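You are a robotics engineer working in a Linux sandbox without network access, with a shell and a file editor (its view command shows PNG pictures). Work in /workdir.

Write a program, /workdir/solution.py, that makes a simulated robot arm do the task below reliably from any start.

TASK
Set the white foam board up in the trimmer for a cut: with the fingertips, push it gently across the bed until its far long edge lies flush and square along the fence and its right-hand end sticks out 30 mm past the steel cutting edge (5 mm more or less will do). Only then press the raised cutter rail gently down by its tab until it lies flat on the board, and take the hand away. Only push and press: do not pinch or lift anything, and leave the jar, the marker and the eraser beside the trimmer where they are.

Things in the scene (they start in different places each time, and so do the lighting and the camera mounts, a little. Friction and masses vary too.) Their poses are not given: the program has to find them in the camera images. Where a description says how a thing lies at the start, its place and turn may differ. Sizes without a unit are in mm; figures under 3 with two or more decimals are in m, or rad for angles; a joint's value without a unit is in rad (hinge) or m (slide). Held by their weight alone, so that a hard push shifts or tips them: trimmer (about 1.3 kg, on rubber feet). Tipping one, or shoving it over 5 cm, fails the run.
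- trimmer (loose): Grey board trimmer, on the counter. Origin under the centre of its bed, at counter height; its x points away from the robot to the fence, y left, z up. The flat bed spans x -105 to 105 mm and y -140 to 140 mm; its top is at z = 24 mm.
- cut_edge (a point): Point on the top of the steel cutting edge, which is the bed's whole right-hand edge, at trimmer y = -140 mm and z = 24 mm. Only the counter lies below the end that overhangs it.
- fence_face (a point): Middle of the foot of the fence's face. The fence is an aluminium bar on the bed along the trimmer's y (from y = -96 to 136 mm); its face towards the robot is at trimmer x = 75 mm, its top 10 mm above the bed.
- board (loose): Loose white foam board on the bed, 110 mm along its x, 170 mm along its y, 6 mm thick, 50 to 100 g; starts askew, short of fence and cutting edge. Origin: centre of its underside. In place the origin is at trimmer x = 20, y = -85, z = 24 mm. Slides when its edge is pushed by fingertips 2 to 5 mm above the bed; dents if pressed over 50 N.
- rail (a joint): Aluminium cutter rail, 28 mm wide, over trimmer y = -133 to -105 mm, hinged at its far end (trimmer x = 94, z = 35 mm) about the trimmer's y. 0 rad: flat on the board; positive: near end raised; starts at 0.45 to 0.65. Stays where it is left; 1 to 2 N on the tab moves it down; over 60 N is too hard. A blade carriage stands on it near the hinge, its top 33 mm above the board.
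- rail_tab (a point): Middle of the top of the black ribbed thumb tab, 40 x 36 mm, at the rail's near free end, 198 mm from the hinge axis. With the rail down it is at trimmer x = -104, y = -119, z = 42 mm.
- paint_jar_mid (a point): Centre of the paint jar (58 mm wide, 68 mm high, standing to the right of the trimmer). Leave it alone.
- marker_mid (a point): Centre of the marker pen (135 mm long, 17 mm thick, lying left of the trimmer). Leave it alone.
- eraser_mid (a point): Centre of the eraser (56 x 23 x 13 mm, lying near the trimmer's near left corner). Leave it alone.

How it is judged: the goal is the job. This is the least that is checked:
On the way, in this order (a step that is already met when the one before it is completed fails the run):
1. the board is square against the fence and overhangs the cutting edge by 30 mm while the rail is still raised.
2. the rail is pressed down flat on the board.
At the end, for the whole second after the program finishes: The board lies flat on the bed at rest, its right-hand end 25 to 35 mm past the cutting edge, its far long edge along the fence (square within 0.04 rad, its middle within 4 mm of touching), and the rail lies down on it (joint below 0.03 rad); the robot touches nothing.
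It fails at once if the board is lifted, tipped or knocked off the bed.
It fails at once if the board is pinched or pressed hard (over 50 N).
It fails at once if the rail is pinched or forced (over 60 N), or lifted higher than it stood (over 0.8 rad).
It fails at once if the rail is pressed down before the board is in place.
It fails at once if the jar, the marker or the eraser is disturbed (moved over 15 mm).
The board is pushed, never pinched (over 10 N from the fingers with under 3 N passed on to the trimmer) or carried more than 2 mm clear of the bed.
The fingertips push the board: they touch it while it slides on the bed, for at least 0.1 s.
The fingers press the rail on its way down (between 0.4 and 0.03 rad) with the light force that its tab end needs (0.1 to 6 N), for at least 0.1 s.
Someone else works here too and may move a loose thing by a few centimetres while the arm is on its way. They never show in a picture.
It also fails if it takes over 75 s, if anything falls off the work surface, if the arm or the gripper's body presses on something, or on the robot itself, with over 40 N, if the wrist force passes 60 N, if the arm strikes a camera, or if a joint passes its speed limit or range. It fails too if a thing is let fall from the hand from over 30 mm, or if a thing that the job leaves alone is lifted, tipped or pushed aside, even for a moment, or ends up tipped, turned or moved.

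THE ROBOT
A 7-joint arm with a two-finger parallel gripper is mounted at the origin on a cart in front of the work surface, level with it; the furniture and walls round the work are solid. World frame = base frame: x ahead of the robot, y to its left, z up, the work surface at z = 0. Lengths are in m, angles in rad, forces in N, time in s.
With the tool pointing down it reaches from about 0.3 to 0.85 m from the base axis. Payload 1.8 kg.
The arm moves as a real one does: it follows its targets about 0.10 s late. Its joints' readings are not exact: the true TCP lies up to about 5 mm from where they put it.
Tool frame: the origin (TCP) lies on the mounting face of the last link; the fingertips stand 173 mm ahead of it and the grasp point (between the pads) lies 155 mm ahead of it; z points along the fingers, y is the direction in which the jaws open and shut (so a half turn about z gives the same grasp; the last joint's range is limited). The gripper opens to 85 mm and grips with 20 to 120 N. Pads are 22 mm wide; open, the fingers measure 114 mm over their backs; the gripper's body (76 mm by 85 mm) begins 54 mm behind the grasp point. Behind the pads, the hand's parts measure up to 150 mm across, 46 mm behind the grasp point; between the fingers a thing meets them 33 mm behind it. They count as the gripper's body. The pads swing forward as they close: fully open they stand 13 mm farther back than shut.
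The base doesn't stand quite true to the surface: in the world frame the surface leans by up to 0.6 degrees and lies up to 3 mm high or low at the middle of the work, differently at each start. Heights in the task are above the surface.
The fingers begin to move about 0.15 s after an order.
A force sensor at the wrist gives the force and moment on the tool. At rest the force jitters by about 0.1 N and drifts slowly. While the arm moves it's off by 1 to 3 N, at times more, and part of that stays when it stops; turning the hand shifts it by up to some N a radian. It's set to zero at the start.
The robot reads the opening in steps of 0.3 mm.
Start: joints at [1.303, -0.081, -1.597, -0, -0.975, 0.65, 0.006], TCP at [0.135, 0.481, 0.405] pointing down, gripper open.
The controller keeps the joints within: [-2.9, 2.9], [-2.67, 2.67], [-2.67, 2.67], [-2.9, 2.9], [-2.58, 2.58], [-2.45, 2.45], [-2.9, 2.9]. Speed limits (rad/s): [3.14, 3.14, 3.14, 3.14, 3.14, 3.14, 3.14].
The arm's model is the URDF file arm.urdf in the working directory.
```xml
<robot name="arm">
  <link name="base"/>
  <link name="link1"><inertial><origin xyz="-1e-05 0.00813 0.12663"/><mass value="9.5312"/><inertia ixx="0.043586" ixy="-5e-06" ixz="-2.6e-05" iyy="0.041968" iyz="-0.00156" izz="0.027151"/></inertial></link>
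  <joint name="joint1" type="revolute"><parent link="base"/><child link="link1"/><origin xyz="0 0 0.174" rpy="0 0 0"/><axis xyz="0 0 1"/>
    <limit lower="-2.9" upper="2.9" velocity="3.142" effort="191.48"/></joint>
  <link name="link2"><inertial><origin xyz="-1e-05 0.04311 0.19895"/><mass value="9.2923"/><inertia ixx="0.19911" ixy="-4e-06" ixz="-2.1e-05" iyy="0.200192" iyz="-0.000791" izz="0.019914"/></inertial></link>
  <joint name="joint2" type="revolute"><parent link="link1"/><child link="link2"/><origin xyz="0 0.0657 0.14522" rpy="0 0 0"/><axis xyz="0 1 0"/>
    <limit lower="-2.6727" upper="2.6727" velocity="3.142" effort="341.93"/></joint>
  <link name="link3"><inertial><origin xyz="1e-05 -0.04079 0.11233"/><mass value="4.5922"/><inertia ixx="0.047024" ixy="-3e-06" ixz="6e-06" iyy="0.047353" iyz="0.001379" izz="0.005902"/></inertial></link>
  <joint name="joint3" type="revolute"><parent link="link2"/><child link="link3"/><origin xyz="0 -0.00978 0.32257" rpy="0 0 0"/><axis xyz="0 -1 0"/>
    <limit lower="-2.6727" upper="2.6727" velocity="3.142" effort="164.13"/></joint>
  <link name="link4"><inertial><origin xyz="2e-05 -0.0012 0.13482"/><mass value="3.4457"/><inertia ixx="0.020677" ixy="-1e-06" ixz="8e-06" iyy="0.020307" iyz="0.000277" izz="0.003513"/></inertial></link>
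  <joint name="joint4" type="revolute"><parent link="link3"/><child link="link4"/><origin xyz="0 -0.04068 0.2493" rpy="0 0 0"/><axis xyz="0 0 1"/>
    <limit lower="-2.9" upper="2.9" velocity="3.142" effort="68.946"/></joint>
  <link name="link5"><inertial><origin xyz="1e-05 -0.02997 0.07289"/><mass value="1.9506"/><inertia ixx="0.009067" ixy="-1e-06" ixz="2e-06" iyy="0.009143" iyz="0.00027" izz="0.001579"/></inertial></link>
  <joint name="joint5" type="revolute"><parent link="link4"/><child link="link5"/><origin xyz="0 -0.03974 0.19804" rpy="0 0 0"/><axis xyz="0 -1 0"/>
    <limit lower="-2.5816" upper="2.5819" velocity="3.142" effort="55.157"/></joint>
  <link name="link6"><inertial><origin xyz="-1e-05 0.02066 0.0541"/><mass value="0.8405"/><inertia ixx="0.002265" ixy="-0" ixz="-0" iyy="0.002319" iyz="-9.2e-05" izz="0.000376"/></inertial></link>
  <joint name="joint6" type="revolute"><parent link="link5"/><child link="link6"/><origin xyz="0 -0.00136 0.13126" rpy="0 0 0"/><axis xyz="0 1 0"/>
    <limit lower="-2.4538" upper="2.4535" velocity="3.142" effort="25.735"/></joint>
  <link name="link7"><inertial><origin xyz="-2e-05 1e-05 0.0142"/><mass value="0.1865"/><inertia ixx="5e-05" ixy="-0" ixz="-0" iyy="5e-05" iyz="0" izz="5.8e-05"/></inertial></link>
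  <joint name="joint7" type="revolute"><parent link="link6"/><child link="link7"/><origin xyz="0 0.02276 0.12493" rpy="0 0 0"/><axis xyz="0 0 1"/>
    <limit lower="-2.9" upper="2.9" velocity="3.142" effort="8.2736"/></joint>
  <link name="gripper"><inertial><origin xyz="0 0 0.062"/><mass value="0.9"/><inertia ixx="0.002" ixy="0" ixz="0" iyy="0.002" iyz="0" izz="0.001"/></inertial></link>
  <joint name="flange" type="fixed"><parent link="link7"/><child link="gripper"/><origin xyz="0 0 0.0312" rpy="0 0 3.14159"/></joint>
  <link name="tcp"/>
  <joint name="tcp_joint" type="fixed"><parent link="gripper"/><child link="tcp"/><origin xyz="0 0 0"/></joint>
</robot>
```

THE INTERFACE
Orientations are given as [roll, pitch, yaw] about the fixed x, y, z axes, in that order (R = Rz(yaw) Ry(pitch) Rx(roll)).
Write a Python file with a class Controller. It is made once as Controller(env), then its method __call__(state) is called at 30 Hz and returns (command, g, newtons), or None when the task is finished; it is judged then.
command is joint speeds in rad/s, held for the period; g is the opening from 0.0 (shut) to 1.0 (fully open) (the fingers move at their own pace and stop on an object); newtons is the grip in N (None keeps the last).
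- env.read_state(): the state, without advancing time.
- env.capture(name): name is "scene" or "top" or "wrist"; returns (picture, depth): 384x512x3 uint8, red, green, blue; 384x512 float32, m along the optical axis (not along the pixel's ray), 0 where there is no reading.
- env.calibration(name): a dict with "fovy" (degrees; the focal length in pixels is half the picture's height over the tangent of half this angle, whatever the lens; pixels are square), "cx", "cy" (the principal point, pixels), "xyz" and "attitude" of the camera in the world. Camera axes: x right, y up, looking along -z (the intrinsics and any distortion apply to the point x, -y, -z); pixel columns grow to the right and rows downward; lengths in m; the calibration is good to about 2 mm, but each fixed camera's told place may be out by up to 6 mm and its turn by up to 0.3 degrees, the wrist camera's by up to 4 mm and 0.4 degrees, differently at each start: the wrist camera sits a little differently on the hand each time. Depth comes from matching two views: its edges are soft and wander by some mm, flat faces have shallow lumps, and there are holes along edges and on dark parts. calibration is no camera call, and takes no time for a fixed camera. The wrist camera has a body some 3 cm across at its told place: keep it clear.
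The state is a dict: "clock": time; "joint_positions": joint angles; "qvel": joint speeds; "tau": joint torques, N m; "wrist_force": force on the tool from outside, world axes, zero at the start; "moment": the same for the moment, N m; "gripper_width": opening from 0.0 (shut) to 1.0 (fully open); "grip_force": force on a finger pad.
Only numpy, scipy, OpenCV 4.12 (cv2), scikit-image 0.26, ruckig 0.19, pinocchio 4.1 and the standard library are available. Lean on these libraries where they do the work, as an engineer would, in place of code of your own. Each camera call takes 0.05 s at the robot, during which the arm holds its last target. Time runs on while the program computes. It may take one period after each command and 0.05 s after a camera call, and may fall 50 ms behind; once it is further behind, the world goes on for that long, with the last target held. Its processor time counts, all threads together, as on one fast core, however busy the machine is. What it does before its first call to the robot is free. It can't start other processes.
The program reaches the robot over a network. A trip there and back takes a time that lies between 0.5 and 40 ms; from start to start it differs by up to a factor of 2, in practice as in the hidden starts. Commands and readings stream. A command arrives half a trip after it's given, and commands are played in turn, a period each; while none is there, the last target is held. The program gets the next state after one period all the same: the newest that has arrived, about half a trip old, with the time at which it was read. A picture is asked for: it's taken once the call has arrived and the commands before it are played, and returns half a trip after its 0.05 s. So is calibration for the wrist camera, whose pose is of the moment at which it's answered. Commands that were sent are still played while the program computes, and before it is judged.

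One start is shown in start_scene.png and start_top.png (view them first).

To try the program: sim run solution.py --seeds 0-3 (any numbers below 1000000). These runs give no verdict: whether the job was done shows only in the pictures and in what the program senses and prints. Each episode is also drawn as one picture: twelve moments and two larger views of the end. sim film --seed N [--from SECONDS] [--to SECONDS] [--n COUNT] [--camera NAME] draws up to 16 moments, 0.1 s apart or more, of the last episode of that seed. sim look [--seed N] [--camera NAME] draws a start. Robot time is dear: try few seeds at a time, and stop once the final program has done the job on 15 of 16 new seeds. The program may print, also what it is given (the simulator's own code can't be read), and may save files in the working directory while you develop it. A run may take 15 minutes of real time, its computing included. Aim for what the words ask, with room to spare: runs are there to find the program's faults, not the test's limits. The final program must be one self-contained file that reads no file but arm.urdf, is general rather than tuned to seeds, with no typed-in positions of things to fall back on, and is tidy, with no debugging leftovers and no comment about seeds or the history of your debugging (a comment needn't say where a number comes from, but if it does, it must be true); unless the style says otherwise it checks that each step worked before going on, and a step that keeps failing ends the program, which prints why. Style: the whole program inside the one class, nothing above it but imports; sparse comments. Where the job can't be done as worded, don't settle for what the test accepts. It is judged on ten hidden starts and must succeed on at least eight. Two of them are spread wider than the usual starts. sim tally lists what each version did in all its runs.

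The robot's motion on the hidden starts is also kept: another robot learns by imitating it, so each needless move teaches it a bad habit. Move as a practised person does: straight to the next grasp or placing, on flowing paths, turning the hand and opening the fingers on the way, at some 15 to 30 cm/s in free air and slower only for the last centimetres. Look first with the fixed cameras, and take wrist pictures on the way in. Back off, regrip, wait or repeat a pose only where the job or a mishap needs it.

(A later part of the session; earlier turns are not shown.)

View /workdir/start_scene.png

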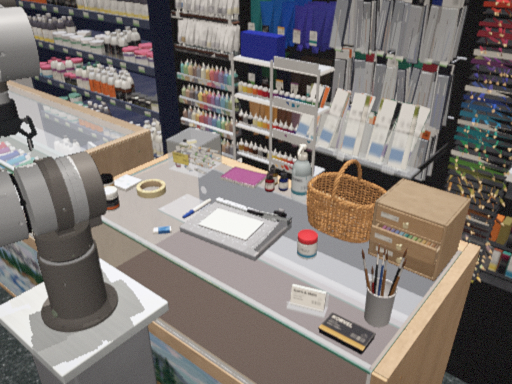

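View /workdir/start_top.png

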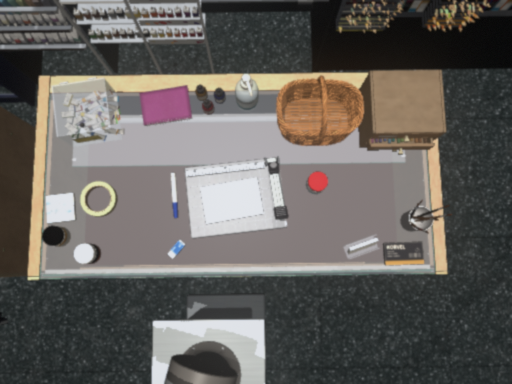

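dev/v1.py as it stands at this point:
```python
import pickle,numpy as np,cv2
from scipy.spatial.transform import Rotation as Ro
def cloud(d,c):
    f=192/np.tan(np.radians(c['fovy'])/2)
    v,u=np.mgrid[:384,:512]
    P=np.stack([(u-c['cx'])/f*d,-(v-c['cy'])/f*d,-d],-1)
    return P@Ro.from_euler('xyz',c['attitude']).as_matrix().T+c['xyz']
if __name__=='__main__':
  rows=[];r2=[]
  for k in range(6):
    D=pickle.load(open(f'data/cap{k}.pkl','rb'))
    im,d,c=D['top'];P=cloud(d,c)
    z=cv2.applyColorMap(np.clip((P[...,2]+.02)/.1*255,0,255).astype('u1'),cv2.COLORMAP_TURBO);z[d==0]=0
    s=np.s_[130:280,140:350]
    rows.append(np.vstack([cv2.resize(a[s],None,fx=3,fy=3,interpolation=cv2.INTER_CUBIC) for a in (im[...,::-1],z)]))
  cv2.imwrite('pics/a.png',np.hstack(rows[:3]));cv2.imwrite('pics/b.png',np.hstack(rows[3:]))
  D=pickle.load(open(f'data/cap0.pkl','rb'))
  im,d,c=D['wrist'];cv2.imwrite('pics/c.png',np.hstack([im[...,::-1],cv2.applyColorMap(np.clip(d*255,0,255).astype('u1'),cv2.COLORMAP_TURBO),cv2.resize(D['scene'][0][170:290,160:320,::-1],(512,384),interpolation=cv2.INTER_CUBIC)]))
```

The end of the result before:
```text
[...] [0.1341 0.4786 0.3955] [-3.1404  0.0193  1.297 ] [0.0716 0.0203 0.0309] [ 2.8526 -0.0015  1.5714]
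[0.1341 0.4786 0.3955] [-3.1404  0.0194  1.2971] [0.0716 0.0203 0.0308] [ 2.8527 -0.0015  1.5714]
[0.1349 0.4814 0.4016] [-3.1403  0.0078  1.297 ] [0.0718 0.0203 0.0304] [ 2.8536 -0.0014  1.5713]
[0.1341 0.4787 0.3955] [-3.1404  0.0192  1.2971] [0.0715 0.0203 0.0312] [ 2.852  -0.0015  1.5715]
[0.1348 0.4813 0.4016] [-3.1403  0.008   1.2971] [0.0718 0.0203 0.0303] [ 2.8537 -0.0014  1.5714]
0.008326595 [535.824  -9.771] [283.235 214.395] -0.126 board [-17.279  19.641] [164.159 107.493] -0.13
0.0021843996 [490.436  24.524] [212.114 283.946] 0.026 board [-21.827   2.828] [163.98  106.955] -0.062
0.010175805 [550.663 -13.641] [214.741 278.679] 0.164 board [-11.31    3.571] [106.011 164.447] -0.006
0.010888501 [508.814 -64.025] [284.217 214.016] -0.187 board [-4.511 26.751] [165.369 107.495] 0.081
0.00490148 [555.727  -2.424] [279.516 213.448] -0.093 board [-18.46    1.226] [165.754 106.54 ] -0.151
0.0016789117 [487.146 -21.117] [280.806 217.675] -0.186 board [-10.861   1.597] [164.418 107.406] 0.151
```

```bash
cd /workdir; cat > dev/ex1.py <<'E'
import numpy as np, pickle, cv2, pinocchio as pin
from scipy.spatial.transform import Rotation as Ro
from scipy.interpolate import PchipInterpolator, CubicHermiteSpline
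def cloud(d,c):
    f=192/np.tan(np.radians(c['fovy'])/2)
    v,u=np.mgrid[:384,:512]
    P=np.stack([(u-c['cx'])/f*d,-(v-c['cy'])/f*d,-d],-1)
    return P@Ro.from_euler('xyz',c['attitude']).as_matrix().T+c['xyz']
class Controller:
    def __init__(s, env):
        s.m=pin.buildModelFromUrdf('arm.urdf');s.d=s.m.createData();s.f=s.m.getFrameId('tcp')
        s.env=env;s.job=s.run();s.log=[];s.pics=[];s.g=1.;s.vel=np.zeros(4)
    def __call__(s, st):
        s.st=st
        v=next(s.job,None)
        if v is None:
            pickle.dump(dict(log=s.log,pics=s.pics,T=s.T),open(f'data/ex1_{int(s.T[0]*1e4)}.pkl','wb'));print(s.T);return None
        s.log.append((st,s.q.copy(),s.pose.copy()))
        return v,s.g,20
    def fk(s,q):
        pin.framesForwardKinematics(s.m,s.d,q);return s.d.oMf[s.f].copy()
    def step(s,p):
        R=Ro.from_euler('xyz',[np.pi,0,p[3]]).as_matrix();q=s.q.copy()
        for i in range(2):
            T=s.fk(q);J=pin.computeFrameJacobian(s.m,s.d,q,s.f,pin.LOCAL_WORLD_ALIGNED)
            e=np.r_[p[:3]+[0,0,.173]-T.translation,pin.log3(R@T.rotation.T)*.2]
            q+=J.T@np.linalg.solve(J@J.T+1e-6*np.eye(6),e)
        v=(q-s.q)*30;s.q=q;s.vel=(p-s.pose)*30;s.pose=p;return v
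    def move(s,pts,ts,shots=()):
        t=np.r_[0,np.cumsum(ts)];P=np.vstack([s.pose,pts]);dv=PchipInterpolator(t,P)(t,1);dv[0]=0;dv[-1]=0
        sp=CubicHermiteSpline(t,P,dv)
        for k in range(1,int(np.ceil(t[-1]*30))+1):
            if k in shots: s.shot('wrist','mv')
            yield s.step(sp(min(k/30,t[-1])))
    def wait(s,n):
        for i in range(n): yield s.step(s.pose)
    def shot(s,n,tag):
        a=s.env.read_state();im,d=s.env.capture(n);b=s.env.read_state();c=s.env.calibration(n) if tag!='mv' else None;e=s.env.read_state()
        print(n,tag,s.st['clock'],a['clock'],b['clock'],e['clock'])
        s.pics.append(dict(n=n,tag=tag,im=im,d=d,c=c,a=a,b=b,e=e));return im,d,c
    def run(s):
        s.q=s.st['joint_positions'].copy();T=s.fk(s.q);s.pose=np.r_[T.translation-[0,0,.173],np.arctan2(T.rotation[1,0],T.rotation[0,0])]
        im,d,c=s.shot('top','start');P=cloud(d,c);s.shot('wrist','start')
        z=cv2.medianBlur(P[...,2].astype('f4'),5)
        roi=(P[...,0]>.3)&(P[...,0]<.75)&(abs(P[...,1])<.4)&(d>0)
        z0=np.median(z[roi])
        m=((z>z0+.013)&roi).astype('u1');m=cv2.morphologyEx(m,cv2.MORPH_OPEN,np.ones((7,7)))
        n,l,st,_=cv2.connectedComponentsWithStats(m);i=1+st[1:,4].argmax()
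        r=cv2.minAreaRect((P[(l==i)&(z<z0+.04)][:,:2]*1000).astype('f4'))
        A=(np.radians(r[2])+np.pi/4)%(np.pi/2)-np.pi/4;s.T=np.r_[np.array(r[0])/1000,A]
        W=lambda x,y,z,a=np.pi/2:np.r_[s.T[0]+x*np.cos(A)-y*np.sin(A),s.T[1]+x*np.sin(A)+y*np.cos(A),z,A+a]
        s.g=.75
        yield from s.move([W(-.025,.125,.17)],[2.6],shots=(62,));yield from s.wait(15);s.shot('wrist','h170');s.shot('top','h170')
        yield from s.move([W(-.025,.125,.10)],[.7]);yield from s.wait(12);s.shot('wrist','h100')
        yield from s.move([W(-.025,.125,.045)],[.7]);yield from s.wait(12);s.shot('wrist','h45')
        yield from s.move([W(.01,.04,.045)],[1]);yield from s.wait(12);s.shot('wrist','mid');s.shot('top','mid');s.shot('scene','mid')
        s.g=0
        yield from s.move([W(-.02,.02,.16),W(-.07,-.119,.21)],[.8,.8]);yield from s.wait(12);s.shot('wrist','tab');s.shot('top','tab')
        yield from s.move([W(-.07,-.119,.21,0)],[1.2]);yield from s.wait(12);s.shot('wrist','tab0')
        s.g=.75
        yield from s.move([W(-.025,.125,.17,-np.pi/2)],[1.5]);yield from s.wait(12);s.shot('wrist','h170m');s.shot('top','end')
E
sim run dev/ex1.py --seeds 10-12; ls data pics
```

```text
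seed 10: ran (14.68 s)
  peaks (forces smoothed over 0.04 s; joint_speed as a share of its limit): {'wrist_N': 3.47, 'joint_speed': 0.66}
  printed:
    top start 0.0 0.0 0.0583 0.0583
    wrist start 0.0 0.0583 0.1333 0.15
    wrist mv 2.1833 2.1833 2.25 2.25
    wrist h170 3.3167 3.3167 3.3833 3.4083
    top h170 3.3167 3.4083 3.475 3.475
    wrist h100 4.575 4.575 4.6417 4.6583
    wrist h45 5.7583 5.7583 5.8333 5.85
    wrist mid 7.25 7.25 7.3167 7.3333
    top mid 7.25 7.3333 7.4083 7.4083
    scene mid 7.25 7.4083 7.475 7.475
    wrist tab 9.475 9.475 9.5417 9.5583
    top tab 9.475 9.5583 9.6333 9.6333
    wrist tab0 11.2333 11.2333 11.3 11.3167
    wrist h170m 13.2167 13.2167 13.2917 13.3083
    top end 13.2167 13.3083 13.375 13.375
    [ 0.50700873 -0.04218616 -0.12200141]
seed 11: ran (14.8 s)
  peaks (forces smoothed over 0.04 s; joint_speed as a share of its limit): {'wrist_N': 3.76, 'joint_speed': 0.65}
  printed:
    top start 0.0 0.0 0.0667 0.0667
    wrist start 0.0 0.0667 0.1333 0.1583
    wrist mv 2.1917 2.1917 2.2667 2.2667
    wrist h170 3.3333 3.3333 3.4167 3.4333
    top h170 3.3333 3.4333 3.5083 3.5083
    wrist h100 4.6083 4.6083 4.6833 4.7083
    wrist h45 5.8083 5.8083 5.8833 5.9083
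    wrist mid 7.3083 7.3083 7.3917 7.4083
    top mid 7.3083 7.4083 7.4833 7.4833
    scene mid 7.3083 7.4833 7.55 7.55
    wrist tab 9.55 9.55 9.6333 9.65
    top tab 9.55 9.65 9.725 9.725
    wrist tab0 11.325 11.325 11.4 11.425
    wrist h170m 13.325 13.325 13.4 13.425
    top end 13.325 13.425 13.4917 13.4917
    [ 0.52226599 -0.06505499 -0.17575825]
seed 12: ran (14.88 s)
  peaks (forces smoothed over 0.04 s; joint_speed as a share of its limit): {'wrist_N': 3.54, 'joint_speed': 0.66}
  printed:
    top start 0.0 0.0 0.0667 0.0667
    wrist start 0.0 0.0667 0.1417 0.1667
    wrist mv 2.2 2.2 2.2833 2.2833
    wrist h170 3.35 3.35 3.4333 3.4583
    top h170 3.35 3.4583 3.5333 3.5333
    wrist h100 4.6333 4.6333 4.7083 4.7333
    wrist h45 5.8333 5.8333 5.9167 5.9417
    wrist mid 7.3417 7.3417 7.425 7.45
    top mid 7.3417 7.45 7.525 7.525
    scene mid 7.3417 7.525 7.6 7.6
    wrist tab 9.6 9.6 9.6833 9.7083
    top tab 9.6 9.7083 9.7833 9.7833
    wrist tab0 11.3833 11.3833 11.4667 11.4917
    wrist h170m 13.3917 13.3917 13.4667 13.4917
    top end 13.3917 13.4917 13.575 13.575
    [ 0.49832159 -0.0434236  -0.14783407]
seed 10 drawn, picture: /workdir/pics/film_9_10.png
seed 11 drawn, picture: /workdir/pics/film_9_11.png
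seed 12 drawn, picture: /workdir/pics/film_9_12.png
3 run
data:
cap0.pkl
cap1.pkl
cap2.pkl
cap3.pkl
cap4.pkl
cap5.pkl
ex1_4983.pkl
ex1_5070.pkl
ex1_5222.pkl

pics:
a.png
b.png
c.png
film_9_10.png
film_9_11.png
film_9_12.png
```

```bash
cd /workdir; cat > dev/v2.py <<'E'
import pickle,numpy as np,cv2,glob,pinocchio as pin
from v1 import cloud
np.set_printoptions(precision=2,suppress=True,linewidth=160)
m=pin.buildModelFromUrdf('arm.urdf');d=m.createData();f=m.getFrameId('tcp')
def tip(q):
    pin.framesForwardKinematics(m,d,q);return d.oMf[f].act(np.array([0,0,.173]))
D=pickle.load(open('data/ex1_5070.pkl','rb'))
ims=[p['im'][...,::-1] for p in D['pics'] if p['tag']!='start']
cv2.imwrite('pics/a.png',np.vstack([np.hstack(ims[i:i+4]) for i in (0,4,8)]))
zs=[]
for p in D['pics']:
    if p['n']=='wrist' and p['tag'] not in('start','mv'):
        P=cloud(p['d'],p['c']);z=cv2.applyColorMap(np.clip((P[...,2]+.01)/.06*255,0,255).astype('u1'),cv2.COLORMAP_TURBO);z[p['d']==0]=0;zs.append(z)
cv2.imwrite('pics/b.png',np.vstack([np.hstack(zs[i:i+3]) for i in (0,3)]))
for i,(st,q,p) in enumerate(D['log'][:240]):
    if i<10 or i%4==0: print(round(st['clock'],2),(tip(st['joint_positions'])-p[:3])*1000,(st['joint_positions']-q)*1000,st['wrist_force'],round(st['gripper_width'],2))
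E
python dev/v2.py
```

View /workdir/pics/a.png

View /workdir/pics/b.png

View /workdir/pics/film_9_10.png

```text
0.0 [-1.29 -2.97  0.06] [ 0.18  4.31  4.37  0.49 -1.58  5.43  0.24] [0. 0. 0.] 1.0
0.18 [-1.85 -2.3   0.29] [ 1.43  7.79  8.21  0.84 -2.23  9.26  1.57] [-0.05  0.47 -0.44] 1.0
0.22 [-2.84 -1.84 -0.21] [ 3.46 11.71 11.    1.1  -2.5  12.29  3.81] [-0.37 -0.27 -0.99] 1.0
0.25 [-4.05 -0.63 -0.24] [ 6.39 15.32 14.3   1.25 -2.08 14.41  7.13] [-0.39 -0.57 -1.04] 1.0
0.28 [-5.23  1.93  0.51] [10.04 17.49 17.63  1.33 -0.92 13.67 11.35] [-0.39  0.21 -0.84] 1.0
0.32 [-6.78  5.04  1.87] [14.62 18.19 20.71  1.51  0.41 11.79 14.99] [-0.08  0.4   0.2 ] 1.0
0.35 [-8.29  8.05  3.65] [19.12 18.25 23.91  1.7   1.98 10.7  18.7 ] [-1.53 -0.11  0.22] 0.96
0.38 [-9.36 10.86  5.38] [22.93 18.42 27.03  1.62  3.91 10.18 22.5 ] [-0.85 -0.14  0.63] 0.91
0.42 [-10.14  13.31   6.8 ] [26.18 18.97 29.87  1.42  5.93 10.1  26.28] [-0.39  0.36  0.26] 0.86
0.45 [-11.01  15.54   7.83] [29.36 19.81 32.22  1.46  8.12 10.35 30.  ] [-0.31  0.45  0.01] 0.8
0.55 [-12.63  21.82  10.06] [38.44 23.16 38.12  0.34 15.54 11.3  40.97] [-1.2   0.86  0.1 ] 0.75
0.68 [-15.48  25.71  11.44] [49.95 26.72 43.39 -0.41 16.83 13.18 55.44] [ 0.56 -0.37 -0.78] 0.75
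0.82 [-18.36  29.39  12.08] [62.19 28.23 45.35 -0.43 17.79 13.84 69.48] [-1.14  0.85 -1.67] 0.75
0.95 [-20.73  32.26  12.6 ] [74.04 26.26 44.27 -0.39 17.12 13.68 82.67] [ 0.28  0.04 -1.42] 0.75
1.08 [-22.44  34.44  13.04] [84.79 20.72 40.37 -0.44 14.98 12.74 94.43] [-1.63 -1.07 -0.85] 0.75
1.22 [-23.48  35.87  13.36] [ 93.46  12.    34.03  -0.48  11.29  11.05 103.9 ] [ 0.66  0.42 -2.14] 0.75
1.35 [-23.88  36.57  13.57] [ 99.13   0.77  25.82  -0.51   6.39   8.84 110.21] [-0.38  0.63  0.16] 0.75
1.48 [-23.7   36.48  13.6 ] [101.08 -11.65  16.49  -0.56   0.75   6.25 112.62] [-0.32 -1.3  -0.79] 0.75
1.62 [-24.17  34.59  14.23] [ 98.88 -27.01   6.28  -0.53  -8.59   3.61 110.84] [-1.23 -0.3  -0.31] 0.75
1.75 [-24.29  32.28  13.81] [ 93.15 -40.94  -5.59  -0.58 -15.2    0.53 105.07] [-0.84  1.11  1.13] 0.75
1.88 [-24.85  29.02  10.65] [ 84.32 -48.38 -18.19  -0.53 -19.14  -2.04  96.21] [-0.5   1.28 -1.23] 0.75
2.02 [-21.61  26.99  10.65] [ 73.55 -52.8  -23.    -0.62 -20.26  -6.56  84.98] [-0.79  1.12 -1.84] 0.75
2.15 [-18.29  23.94  10.14] [ 61.61 -53.22 -25.63  -0.63 -20.19 -10.01  72.31] [ 1.78 -0.37  0.15] 0.75
2.35 [-13.45  17.21   8.62] [ 42.81 -43.94 -21.76  -0.91 -16.76  -7.94  50.38] [-2.19  1.92 -1.12] 0.75
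2.48 [-9.39 16.01 10.57] [ 37.96 -43.12 -18.49  -2.13 -14.16  -9.1   43.99] [ 1.5  -0.29  1.32] 0.75
2.62 [-5.55 10.53  9.02] [ 24.76 -32.48 -12.45  -2.19 -10.54  -6.96  29.93] [ 0.87 -1.09 -0.51] 0.75
2.75 [1.17 4.92 8.95] [ 11.09 -18.63  -0.42  -2.25  -3.99  -3.78  14.56] [ 0.33 -0.47 -1.71] 0.75
2.88 [6.07 0.51 8.73] [ 0.81 -7.37  9.38 -2.23  0.69 -0.96  2.52] [ 0.17 -0.23 -0.  ] 0.75
3.02 [6.65 0.49 9.17] [ 0.4  -6.43 11.07 -2.04  1.2  -0.02  0.15] [-0.01  0.29 -0.12] 0.75
3.15 [6.92 0.54 9.31] [ 0.36 -6.35 11.36 -1.99  1.53 -0.02 -0.03] [-0.47 -0.05 -0.13] 0.75
3.28 [7.16 0.56 9.51] [ 0.35 -6.36 11.71 -2.02  1.76  0.02 -0.05] [-0.21  0.04 -0.12] 0.75
3.58 [ 7.17  0.49 15.82] [ 0.26 -9.94 21.09 -2.09 -3.15  8.72 -0.04] [-0.14  0.07 -0.1 ] 0.75
3.71 [10.09  0.96 29.97] [  0.33 -18.41  41.14  -2.27 -10.09  24.54  -0.06] [ 0.17 -0.18  2.34] 0.75
3.84 [ 9.73  0.95 32.21] [  0.27 -22.56  42.31  -2.09 -14.34  27.24  -0.01] [ 0.25 -1.93  1.98] 0.75
3.98 [ 7.71  0.65 27.07] [  0.27 -21.53  33.62  -1.98 -13.98  23.52  -0.07] [ 0.26  0.58 -0.4 ] 0.75
4.11 [ 7.49  0.62 18.28] [ -0.19 -14.51  22.59  -1.4   -7.31  13.17  -0.07] [ 0.97  1.03 -1.52] 0.75
4.24 [7.26 0.58 8.66] [-0.27 -4.97 12.07 -1.33  0.79  2.01 -0.05] [-0.19  0.35 -0.63] 0.75
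4.38 [8.8  0.83 9.  ] [-0.16 -5.01 12.45 -1.49  2.41  0.09 -0.05] [0.26 0.08 0.08] 0.75
4.51 [8.28 0.74 8.4 ] [-0.24 -4.63 11.67 -1.41  2.33  0.07 -0.04] [-0.61 -0.59 -0.34] 0.75
4.72 [ 8.58  0.78 11.69] [-0.28 -8.   15.17 -1.4  -0.32  3.6  -0.05] [-0.12 -0.36 -0.47] 0.75
4.86 [ 9.61  0.95 22.03] [ -0.2  -19.93  24.9   -1.52  -8.93  13.39  -0.03] [-0.04 -0.05  0.72] 0.75
4.99 [10.06  1.04 26.19] [ -0.2  -25.98  27.8   -1.49 -12.8   17.76  -0.02] [-0.92 -0.2  -0.01] 0.75
5.12 [ 8.55  0.78 23.67] [ -0.26 -24.75  24.32  -1.43 -13.27  17.28  -0.07] [-1.08 -0.35 -1.33] 0.75
5.26 [ 8.49  0.76 17.9 ] [ -0.28 -17.98  19.09  -1.42  -8.29  11.3   -0.05] [-0.37 -0.19 -0.46] 0.75
5.39 [8.32 0.73 9.44] [-0.31 -6.72 12.49 -1.39 -0.19  2.4  -0.08] [ 0.37 -0.04 -1.2 ] 0.75
5.53 [9.05 0.87 8.37] [-0.22 -4.95 11.87 -1.49  1.83  0.36 -0.04] [-0.08  0.08 -0.04] 0.75
5.66 [8.92 0.86 8.03] [-0.25 -4.68 11.42 -1.43  2.08  0.09 -0.04] [-0.81 -0.1  -0.4 ] 0.75
5.88 [8.85 2.03 8.16] [ 2.05 -5.04 11.32 -1.42  2.1  -0.17  2.3 ] [-0.36  0.08 -0.4 ] 0.75
6.02 [6.74 9.78 8.23] [17.43 -7.64  8.81 -0.86  1.24 -1.12 16.03] [-0.49  1.11 -0.08] 0.75
6.15 [ 4.48 15.68  8.33] [ 29.73 -12.56   3.98  -0.76  -0.38  -3.05  27.84] [-0.4  -0.87 -0.33] 0.75
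6.28 [ 2.05 18.09  6.49] [ 35.2  -14.42  -1.75  -0.71  -1.51  -5.32  34.43] [-0.21 -1.35 -1.42] 0.75
6.42 [ 3.73 18.27  7.78] [ 35.37 -15.86  -0.75  -0.83  -1.34  -5.33  35.67] [-0.03 -0.33 -1.04] 0.75
6.55 [ 4.66 15.9   8.28] [ 30.8  -15.75   0.32  -0.85  -1.55  -4.57  31.79] [-1.04 -0.07 -1.04] 0.75
6.68 [ 6.   11.1   8.42] [ 21.68 -13.42   2.94  -0.91  -0.89  -3.53  23.02] [ 0.83 -1.49 -0.84] 0.75
6.82 [7.99 3.89 8.52] [ 8.15 -8.55  8.18 -1.02  0.75 -1.53  9.59] [-0.07 -0.58  0.07] 0.75
6.95 [ 9.27 -0.6   8.6 ] [-0.38 -5.23 11.81 -0.96  1.88 -0.15  0.86] [-0.15 -0.31 -0.12] 0.75
7.08 [ 9.25 -0.48  8.7 ] [-0.24 -5.29 11.96 -0.84  1.83  0.15 -0.06] [-0.2  -0.21 -0.25] 0.75
7.22 [ 9.26 -0.45  8.69] [-0.21 -5.27 11.96 -0.81  1.84  0.14 -0.06] [-0.09 -0.17 -0.55] 0.75
7.58 [10.56  0.03  1.73] [ 0.74  7.69 10.58 -0.84  9.95 -5.92  0.91] [-0.19  0.02 -0.3 ] 0.75
7.71 [ 12.13   1.5  -13.13] [  3.49  33.71   5.65  -0.69  27.56 -15.73   2.91] [-0.12 -0.57 -1.36] 0.66
7.84 [ 14.63   2.62 -17.46] [  5.88  41.71   3.98  -0.79  33.13 -22.43   4.82] [ 0.92 -0.74  0.17] 0.42
7.97 [ 16.77   3.32 -17.21] [  7.51  40.8    2.48  -0.77  34.96 -25.38   6.63] [-0.6  -2.17 -0.54] 0.18
8.11 [ 17.21   3.96 -14.15] [  9.15  35.74   2.99  -0.76  32.68 -23.32   8.26] [-1.23  1.    0.67] 0.0
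8.24 [17.26  4.49 -6.34] [ 10.73  26.67   9.58  -0.83  26.32 -15.73   9.81] [-1.    0.71  1.25] 0.0
8.38 [19.05 12.81 -1.36] [28.54 27.42 19.78 -0.64 23.49 -8.41 27.31] [0.19 0.73 0.16] 0.0
8.51 [24.22 25.16  0.5 ] [57.13 34.36 28.9  -0.49 24.96 -6.78 54.55] [ 1.8  -0.63 -0.16] 0.0
8.64 [25.33 30.71  1.95] [73.37 29.14 26.54 -0.59 22.56 -6.48 71.62] [-2.15  0.66  1.35] 0.0
```

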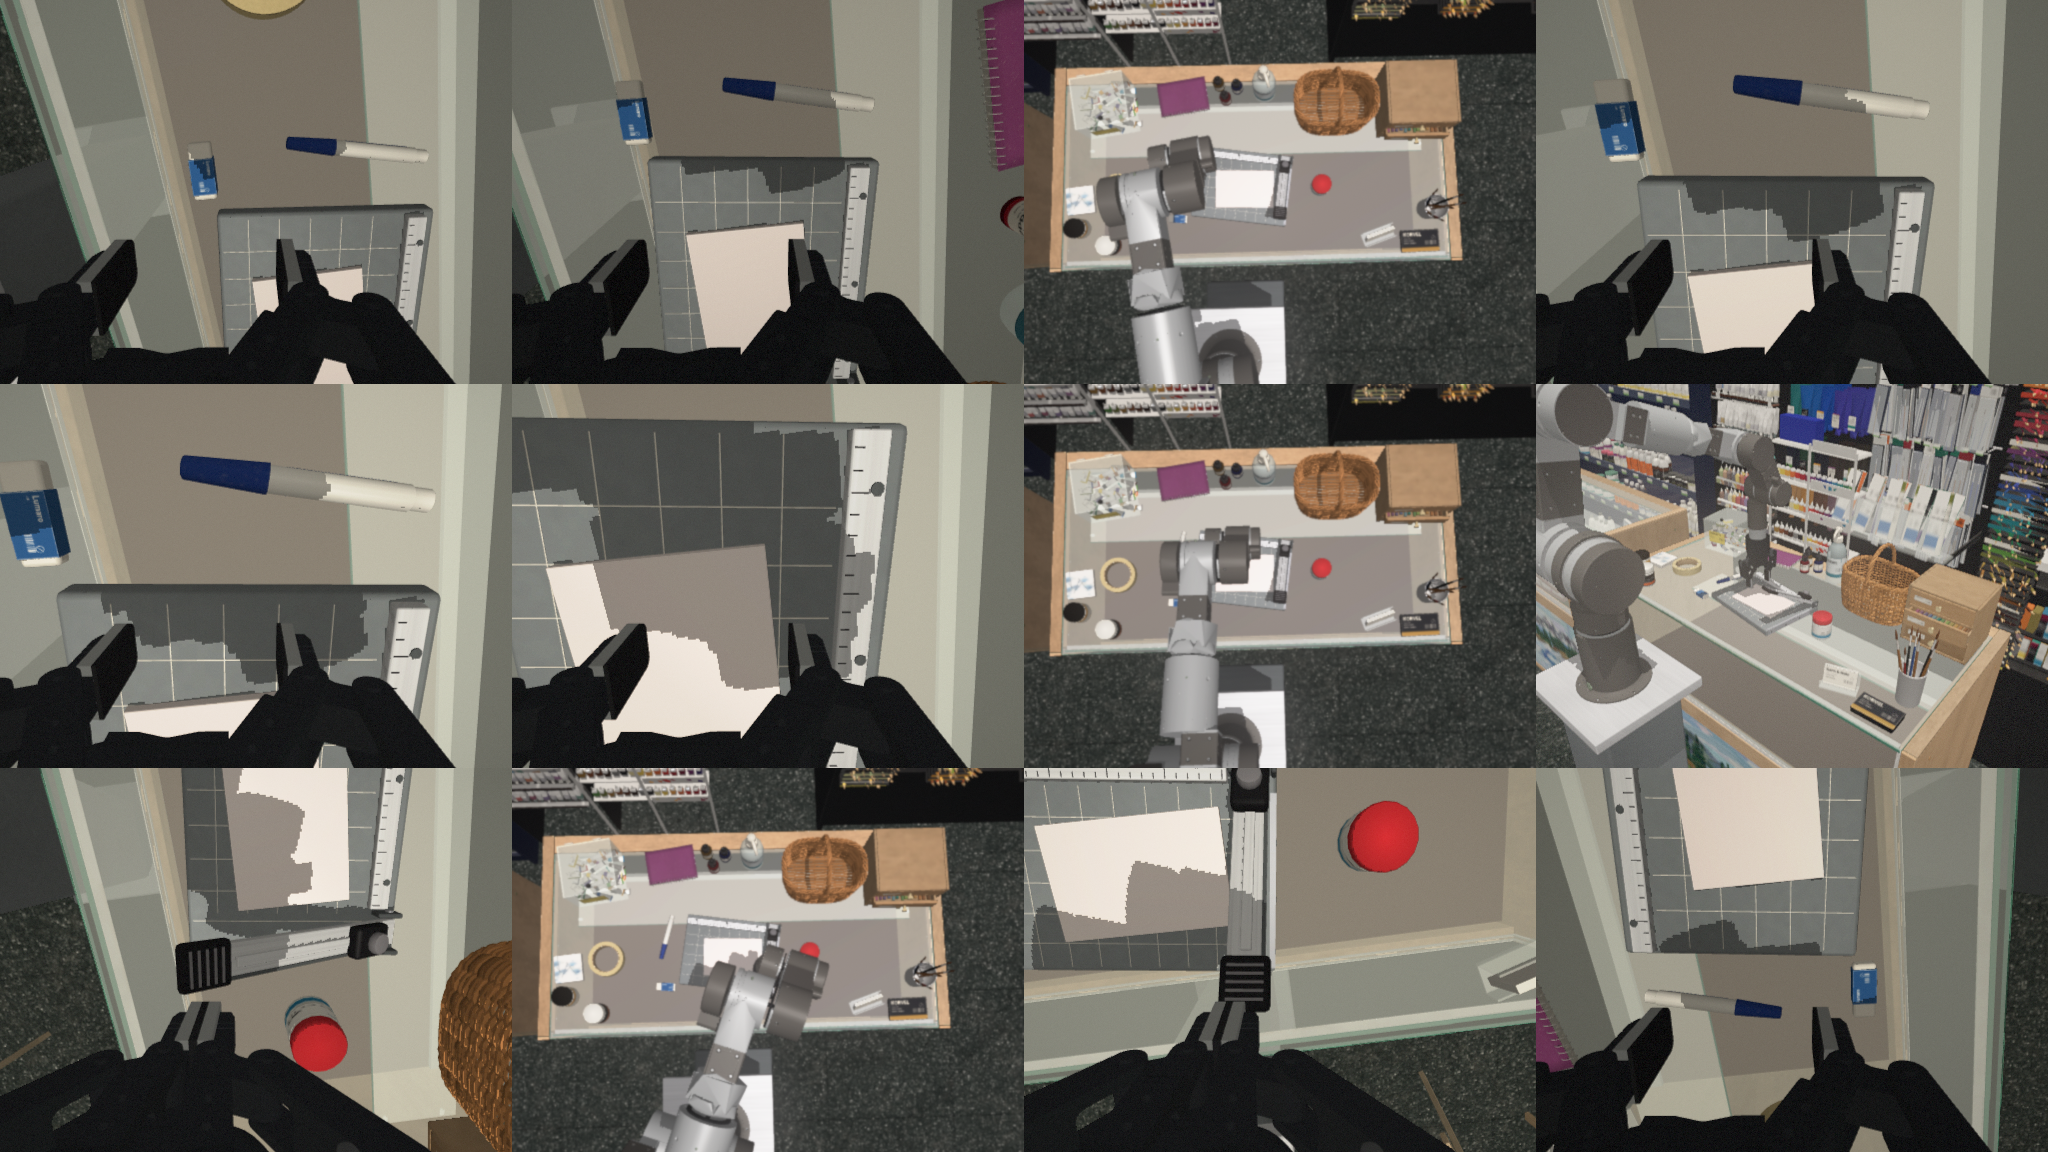

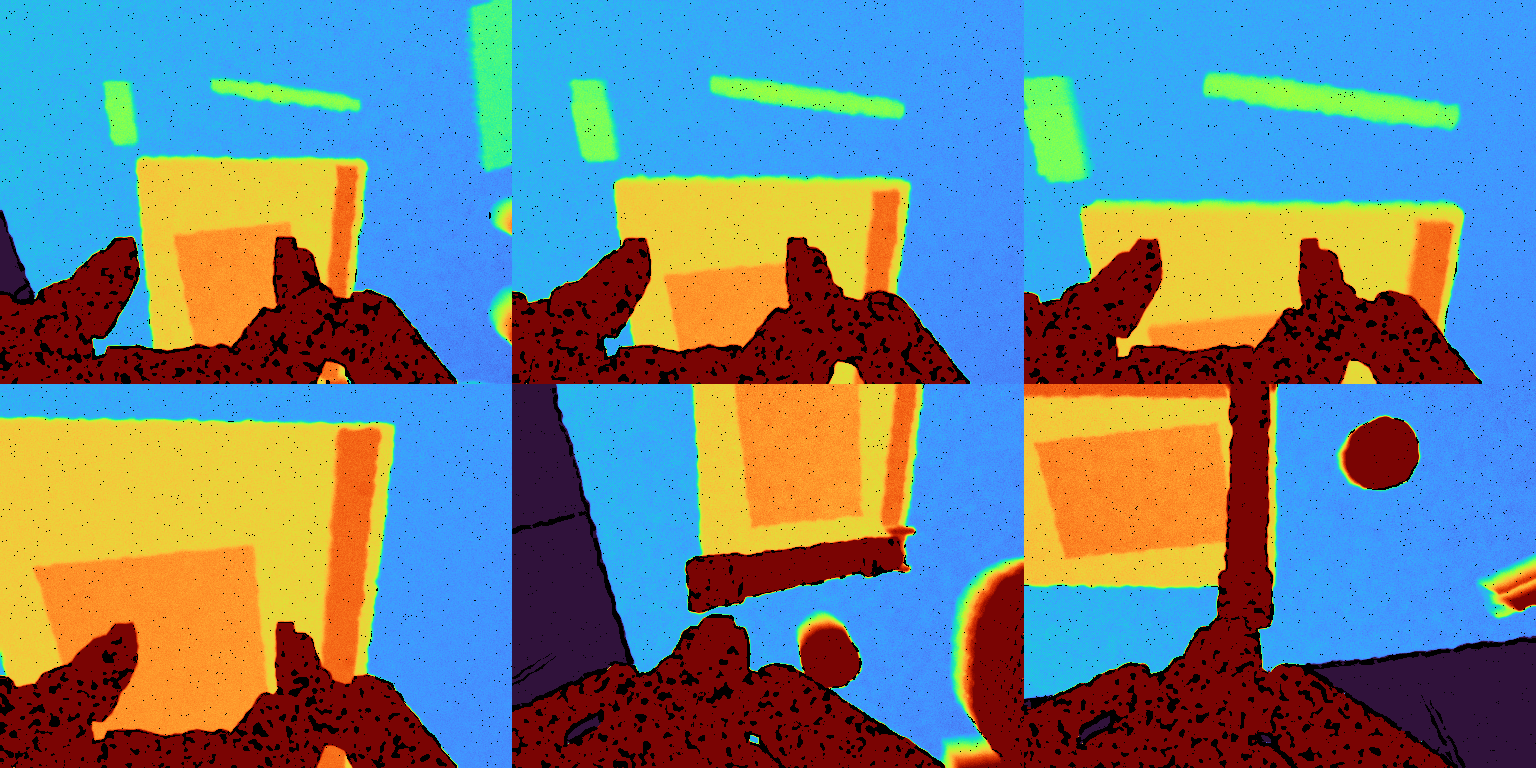

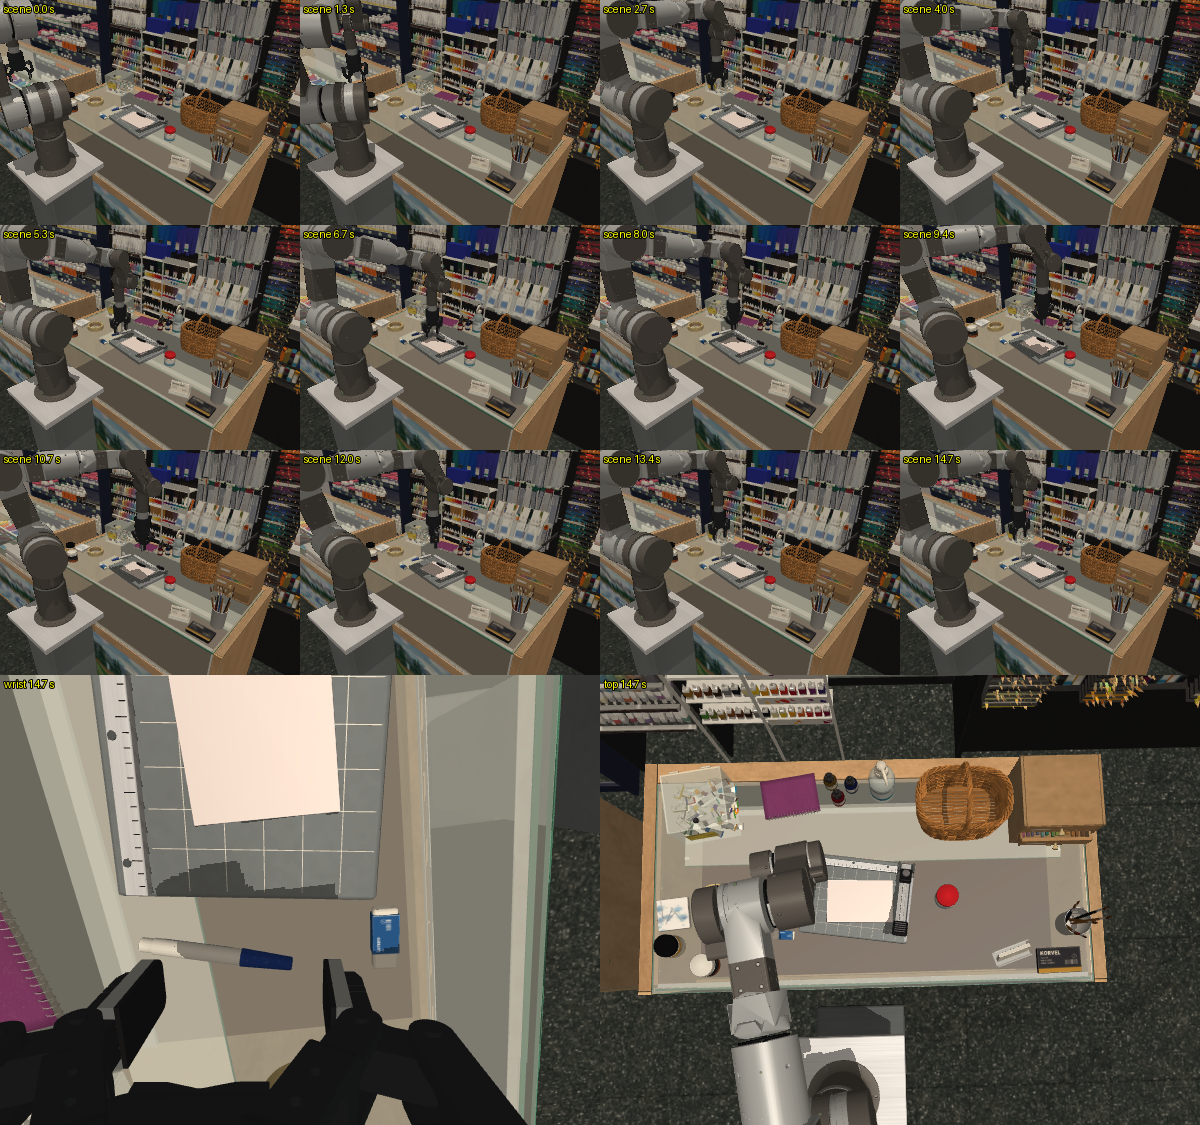

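```bash
cd /workdir; cat > dev/plot.py <<'E'
import numpy as np,cv2
COL=[(200,0,0),(0,150,0),(0,0,220),(0,160,200),(200,0,200),(150,150,0),(0,0,0)]
def plot(t,Y,title='',w=1500,h=220,lim=None):
    Y=np.asarray(Y).reshape(len(t),-1);t=np.asarray(t);im=np.full((h,w,3),255,'u1')
    lo,hi=lim or (np.nanmin(Y),np.nanmax(Y)+1e-9)
    X=lambda a:(50+(a-t[0])/(t[-1]-t[0])*(w-60));V=lambda a:h-15-(a-lo)/(hi-lo)*(h-30)
    s=10**np.floor(np.log10((hi-lo)/2));s*=(1 if (hi-lo)/s<9 else 2)
    for y in np.arange(np.ceil(lo/s)*s,hi,s):
        cv2.line(im,(50,int(V(y))),(w,int(V(y))),(220,)*3);cv2.putText(im,f'{y:.3g}',(2,int(V(y))+4),0,.4,(0,0,0))
    for x in np.arange(np.ceil(t[0]),t[-1]):
        cv2.line(im,(int(X(x)),0),(int(X(x)),h),(220,)*3);cv2.putText(im,f'{x:.0f}',(int(X(x)),h-2),0,.4,(0,0,0))
    for i in range(Y.shape[1]): cv2.polylines(im,[np.c_[X(t),np.clip(V(Y[:,i]),-5,h+5)].astype('i4')],False,COL[i%7],1,cv2.LINE_AA)
    cv2.putText(im,title,(60,14),0,.5,(0,0,0));return im
E
cat > dev/v3.py <<'E'
import pickle,numpy as np,cv2,glob
from plot import plot
from scipy.optimize import least_squares
np.set_printoptions(precision=2,suppress=True,linewidth=160)
ims=[]
for fn in sorted(glob.glob('data/ex1*')):
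    D=pickle.load(open(fn,'rb'));L=D['log']
    t=np.array([l[0]['clock'] for l in L]);q=np.array([l[0]['joint_positions'] for l in L]);c=np.array([l[1] for l in L]);tau=np.array([l[0]['tau'] for l in L])
    print(q[0]*1000,D['pics'][1]['e']['joint_positions']*1000)
    tt=np.arange(0,t[-1],1/300);
    tc=np.r_[t[1:]-1/30,t[-1]]
    kt=np.c_[tc,tc+1/30-1e-6].ravel();kc=np.stack([np.vstack([q[0],c[:-1]]),c],1).reshape(-1,7)
    def model(p):
        from scipy.signal import lfilter
        u=np.array([np.interp(tt-p[0],kt,kc[:,j]) for j in range(7)]).T
        a=np.exp(-1/300/p[1]);y=lfilter([1-a],[1,-a],u-u[0],axis=0)+u[0]
        return np.array([np.interp(t,tt,y[:,j]) for j in range(7)]).T
    r=least_squares(lambda p:((e:=q-model(p))-e.mean(0))[:,[0,6]].ravel(),[.05,.05]);print(r.x*1000)
    ims+=[plot(t,(q-model(r.x))*1000,fn)]
ims+=[plot(t,c-c[0]),plot(t,tau)]
cv2.imwrite('pics/a.png',np.vstack(ims))
E
python dev/v3.py
```

View /workdir/pics/a.png

```text
[ 1303.12   -75.59 -1597.27     1.27  -977.36   650.49     6.26] [ 1303.13   -75.58 -1597.14     1.33  -977.39   650.49     6.22]
[64.49 50.84]
[ 1303.23   -75.69 -1609.05     1.36  -977.21   650.34     6.18] [ 1303.3    -76.08 -1608.45     1.25  -977.     650.21     6.2 ]
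[55.98 51.02]
[ 1303.15   -75.59 -1597.3      1.23  -977.36   650.51     6.2 ] [ 1303.16   -75.6  -1597.18     1.32  -977.42   650.46     6.19]
[64.54 50.78]
```

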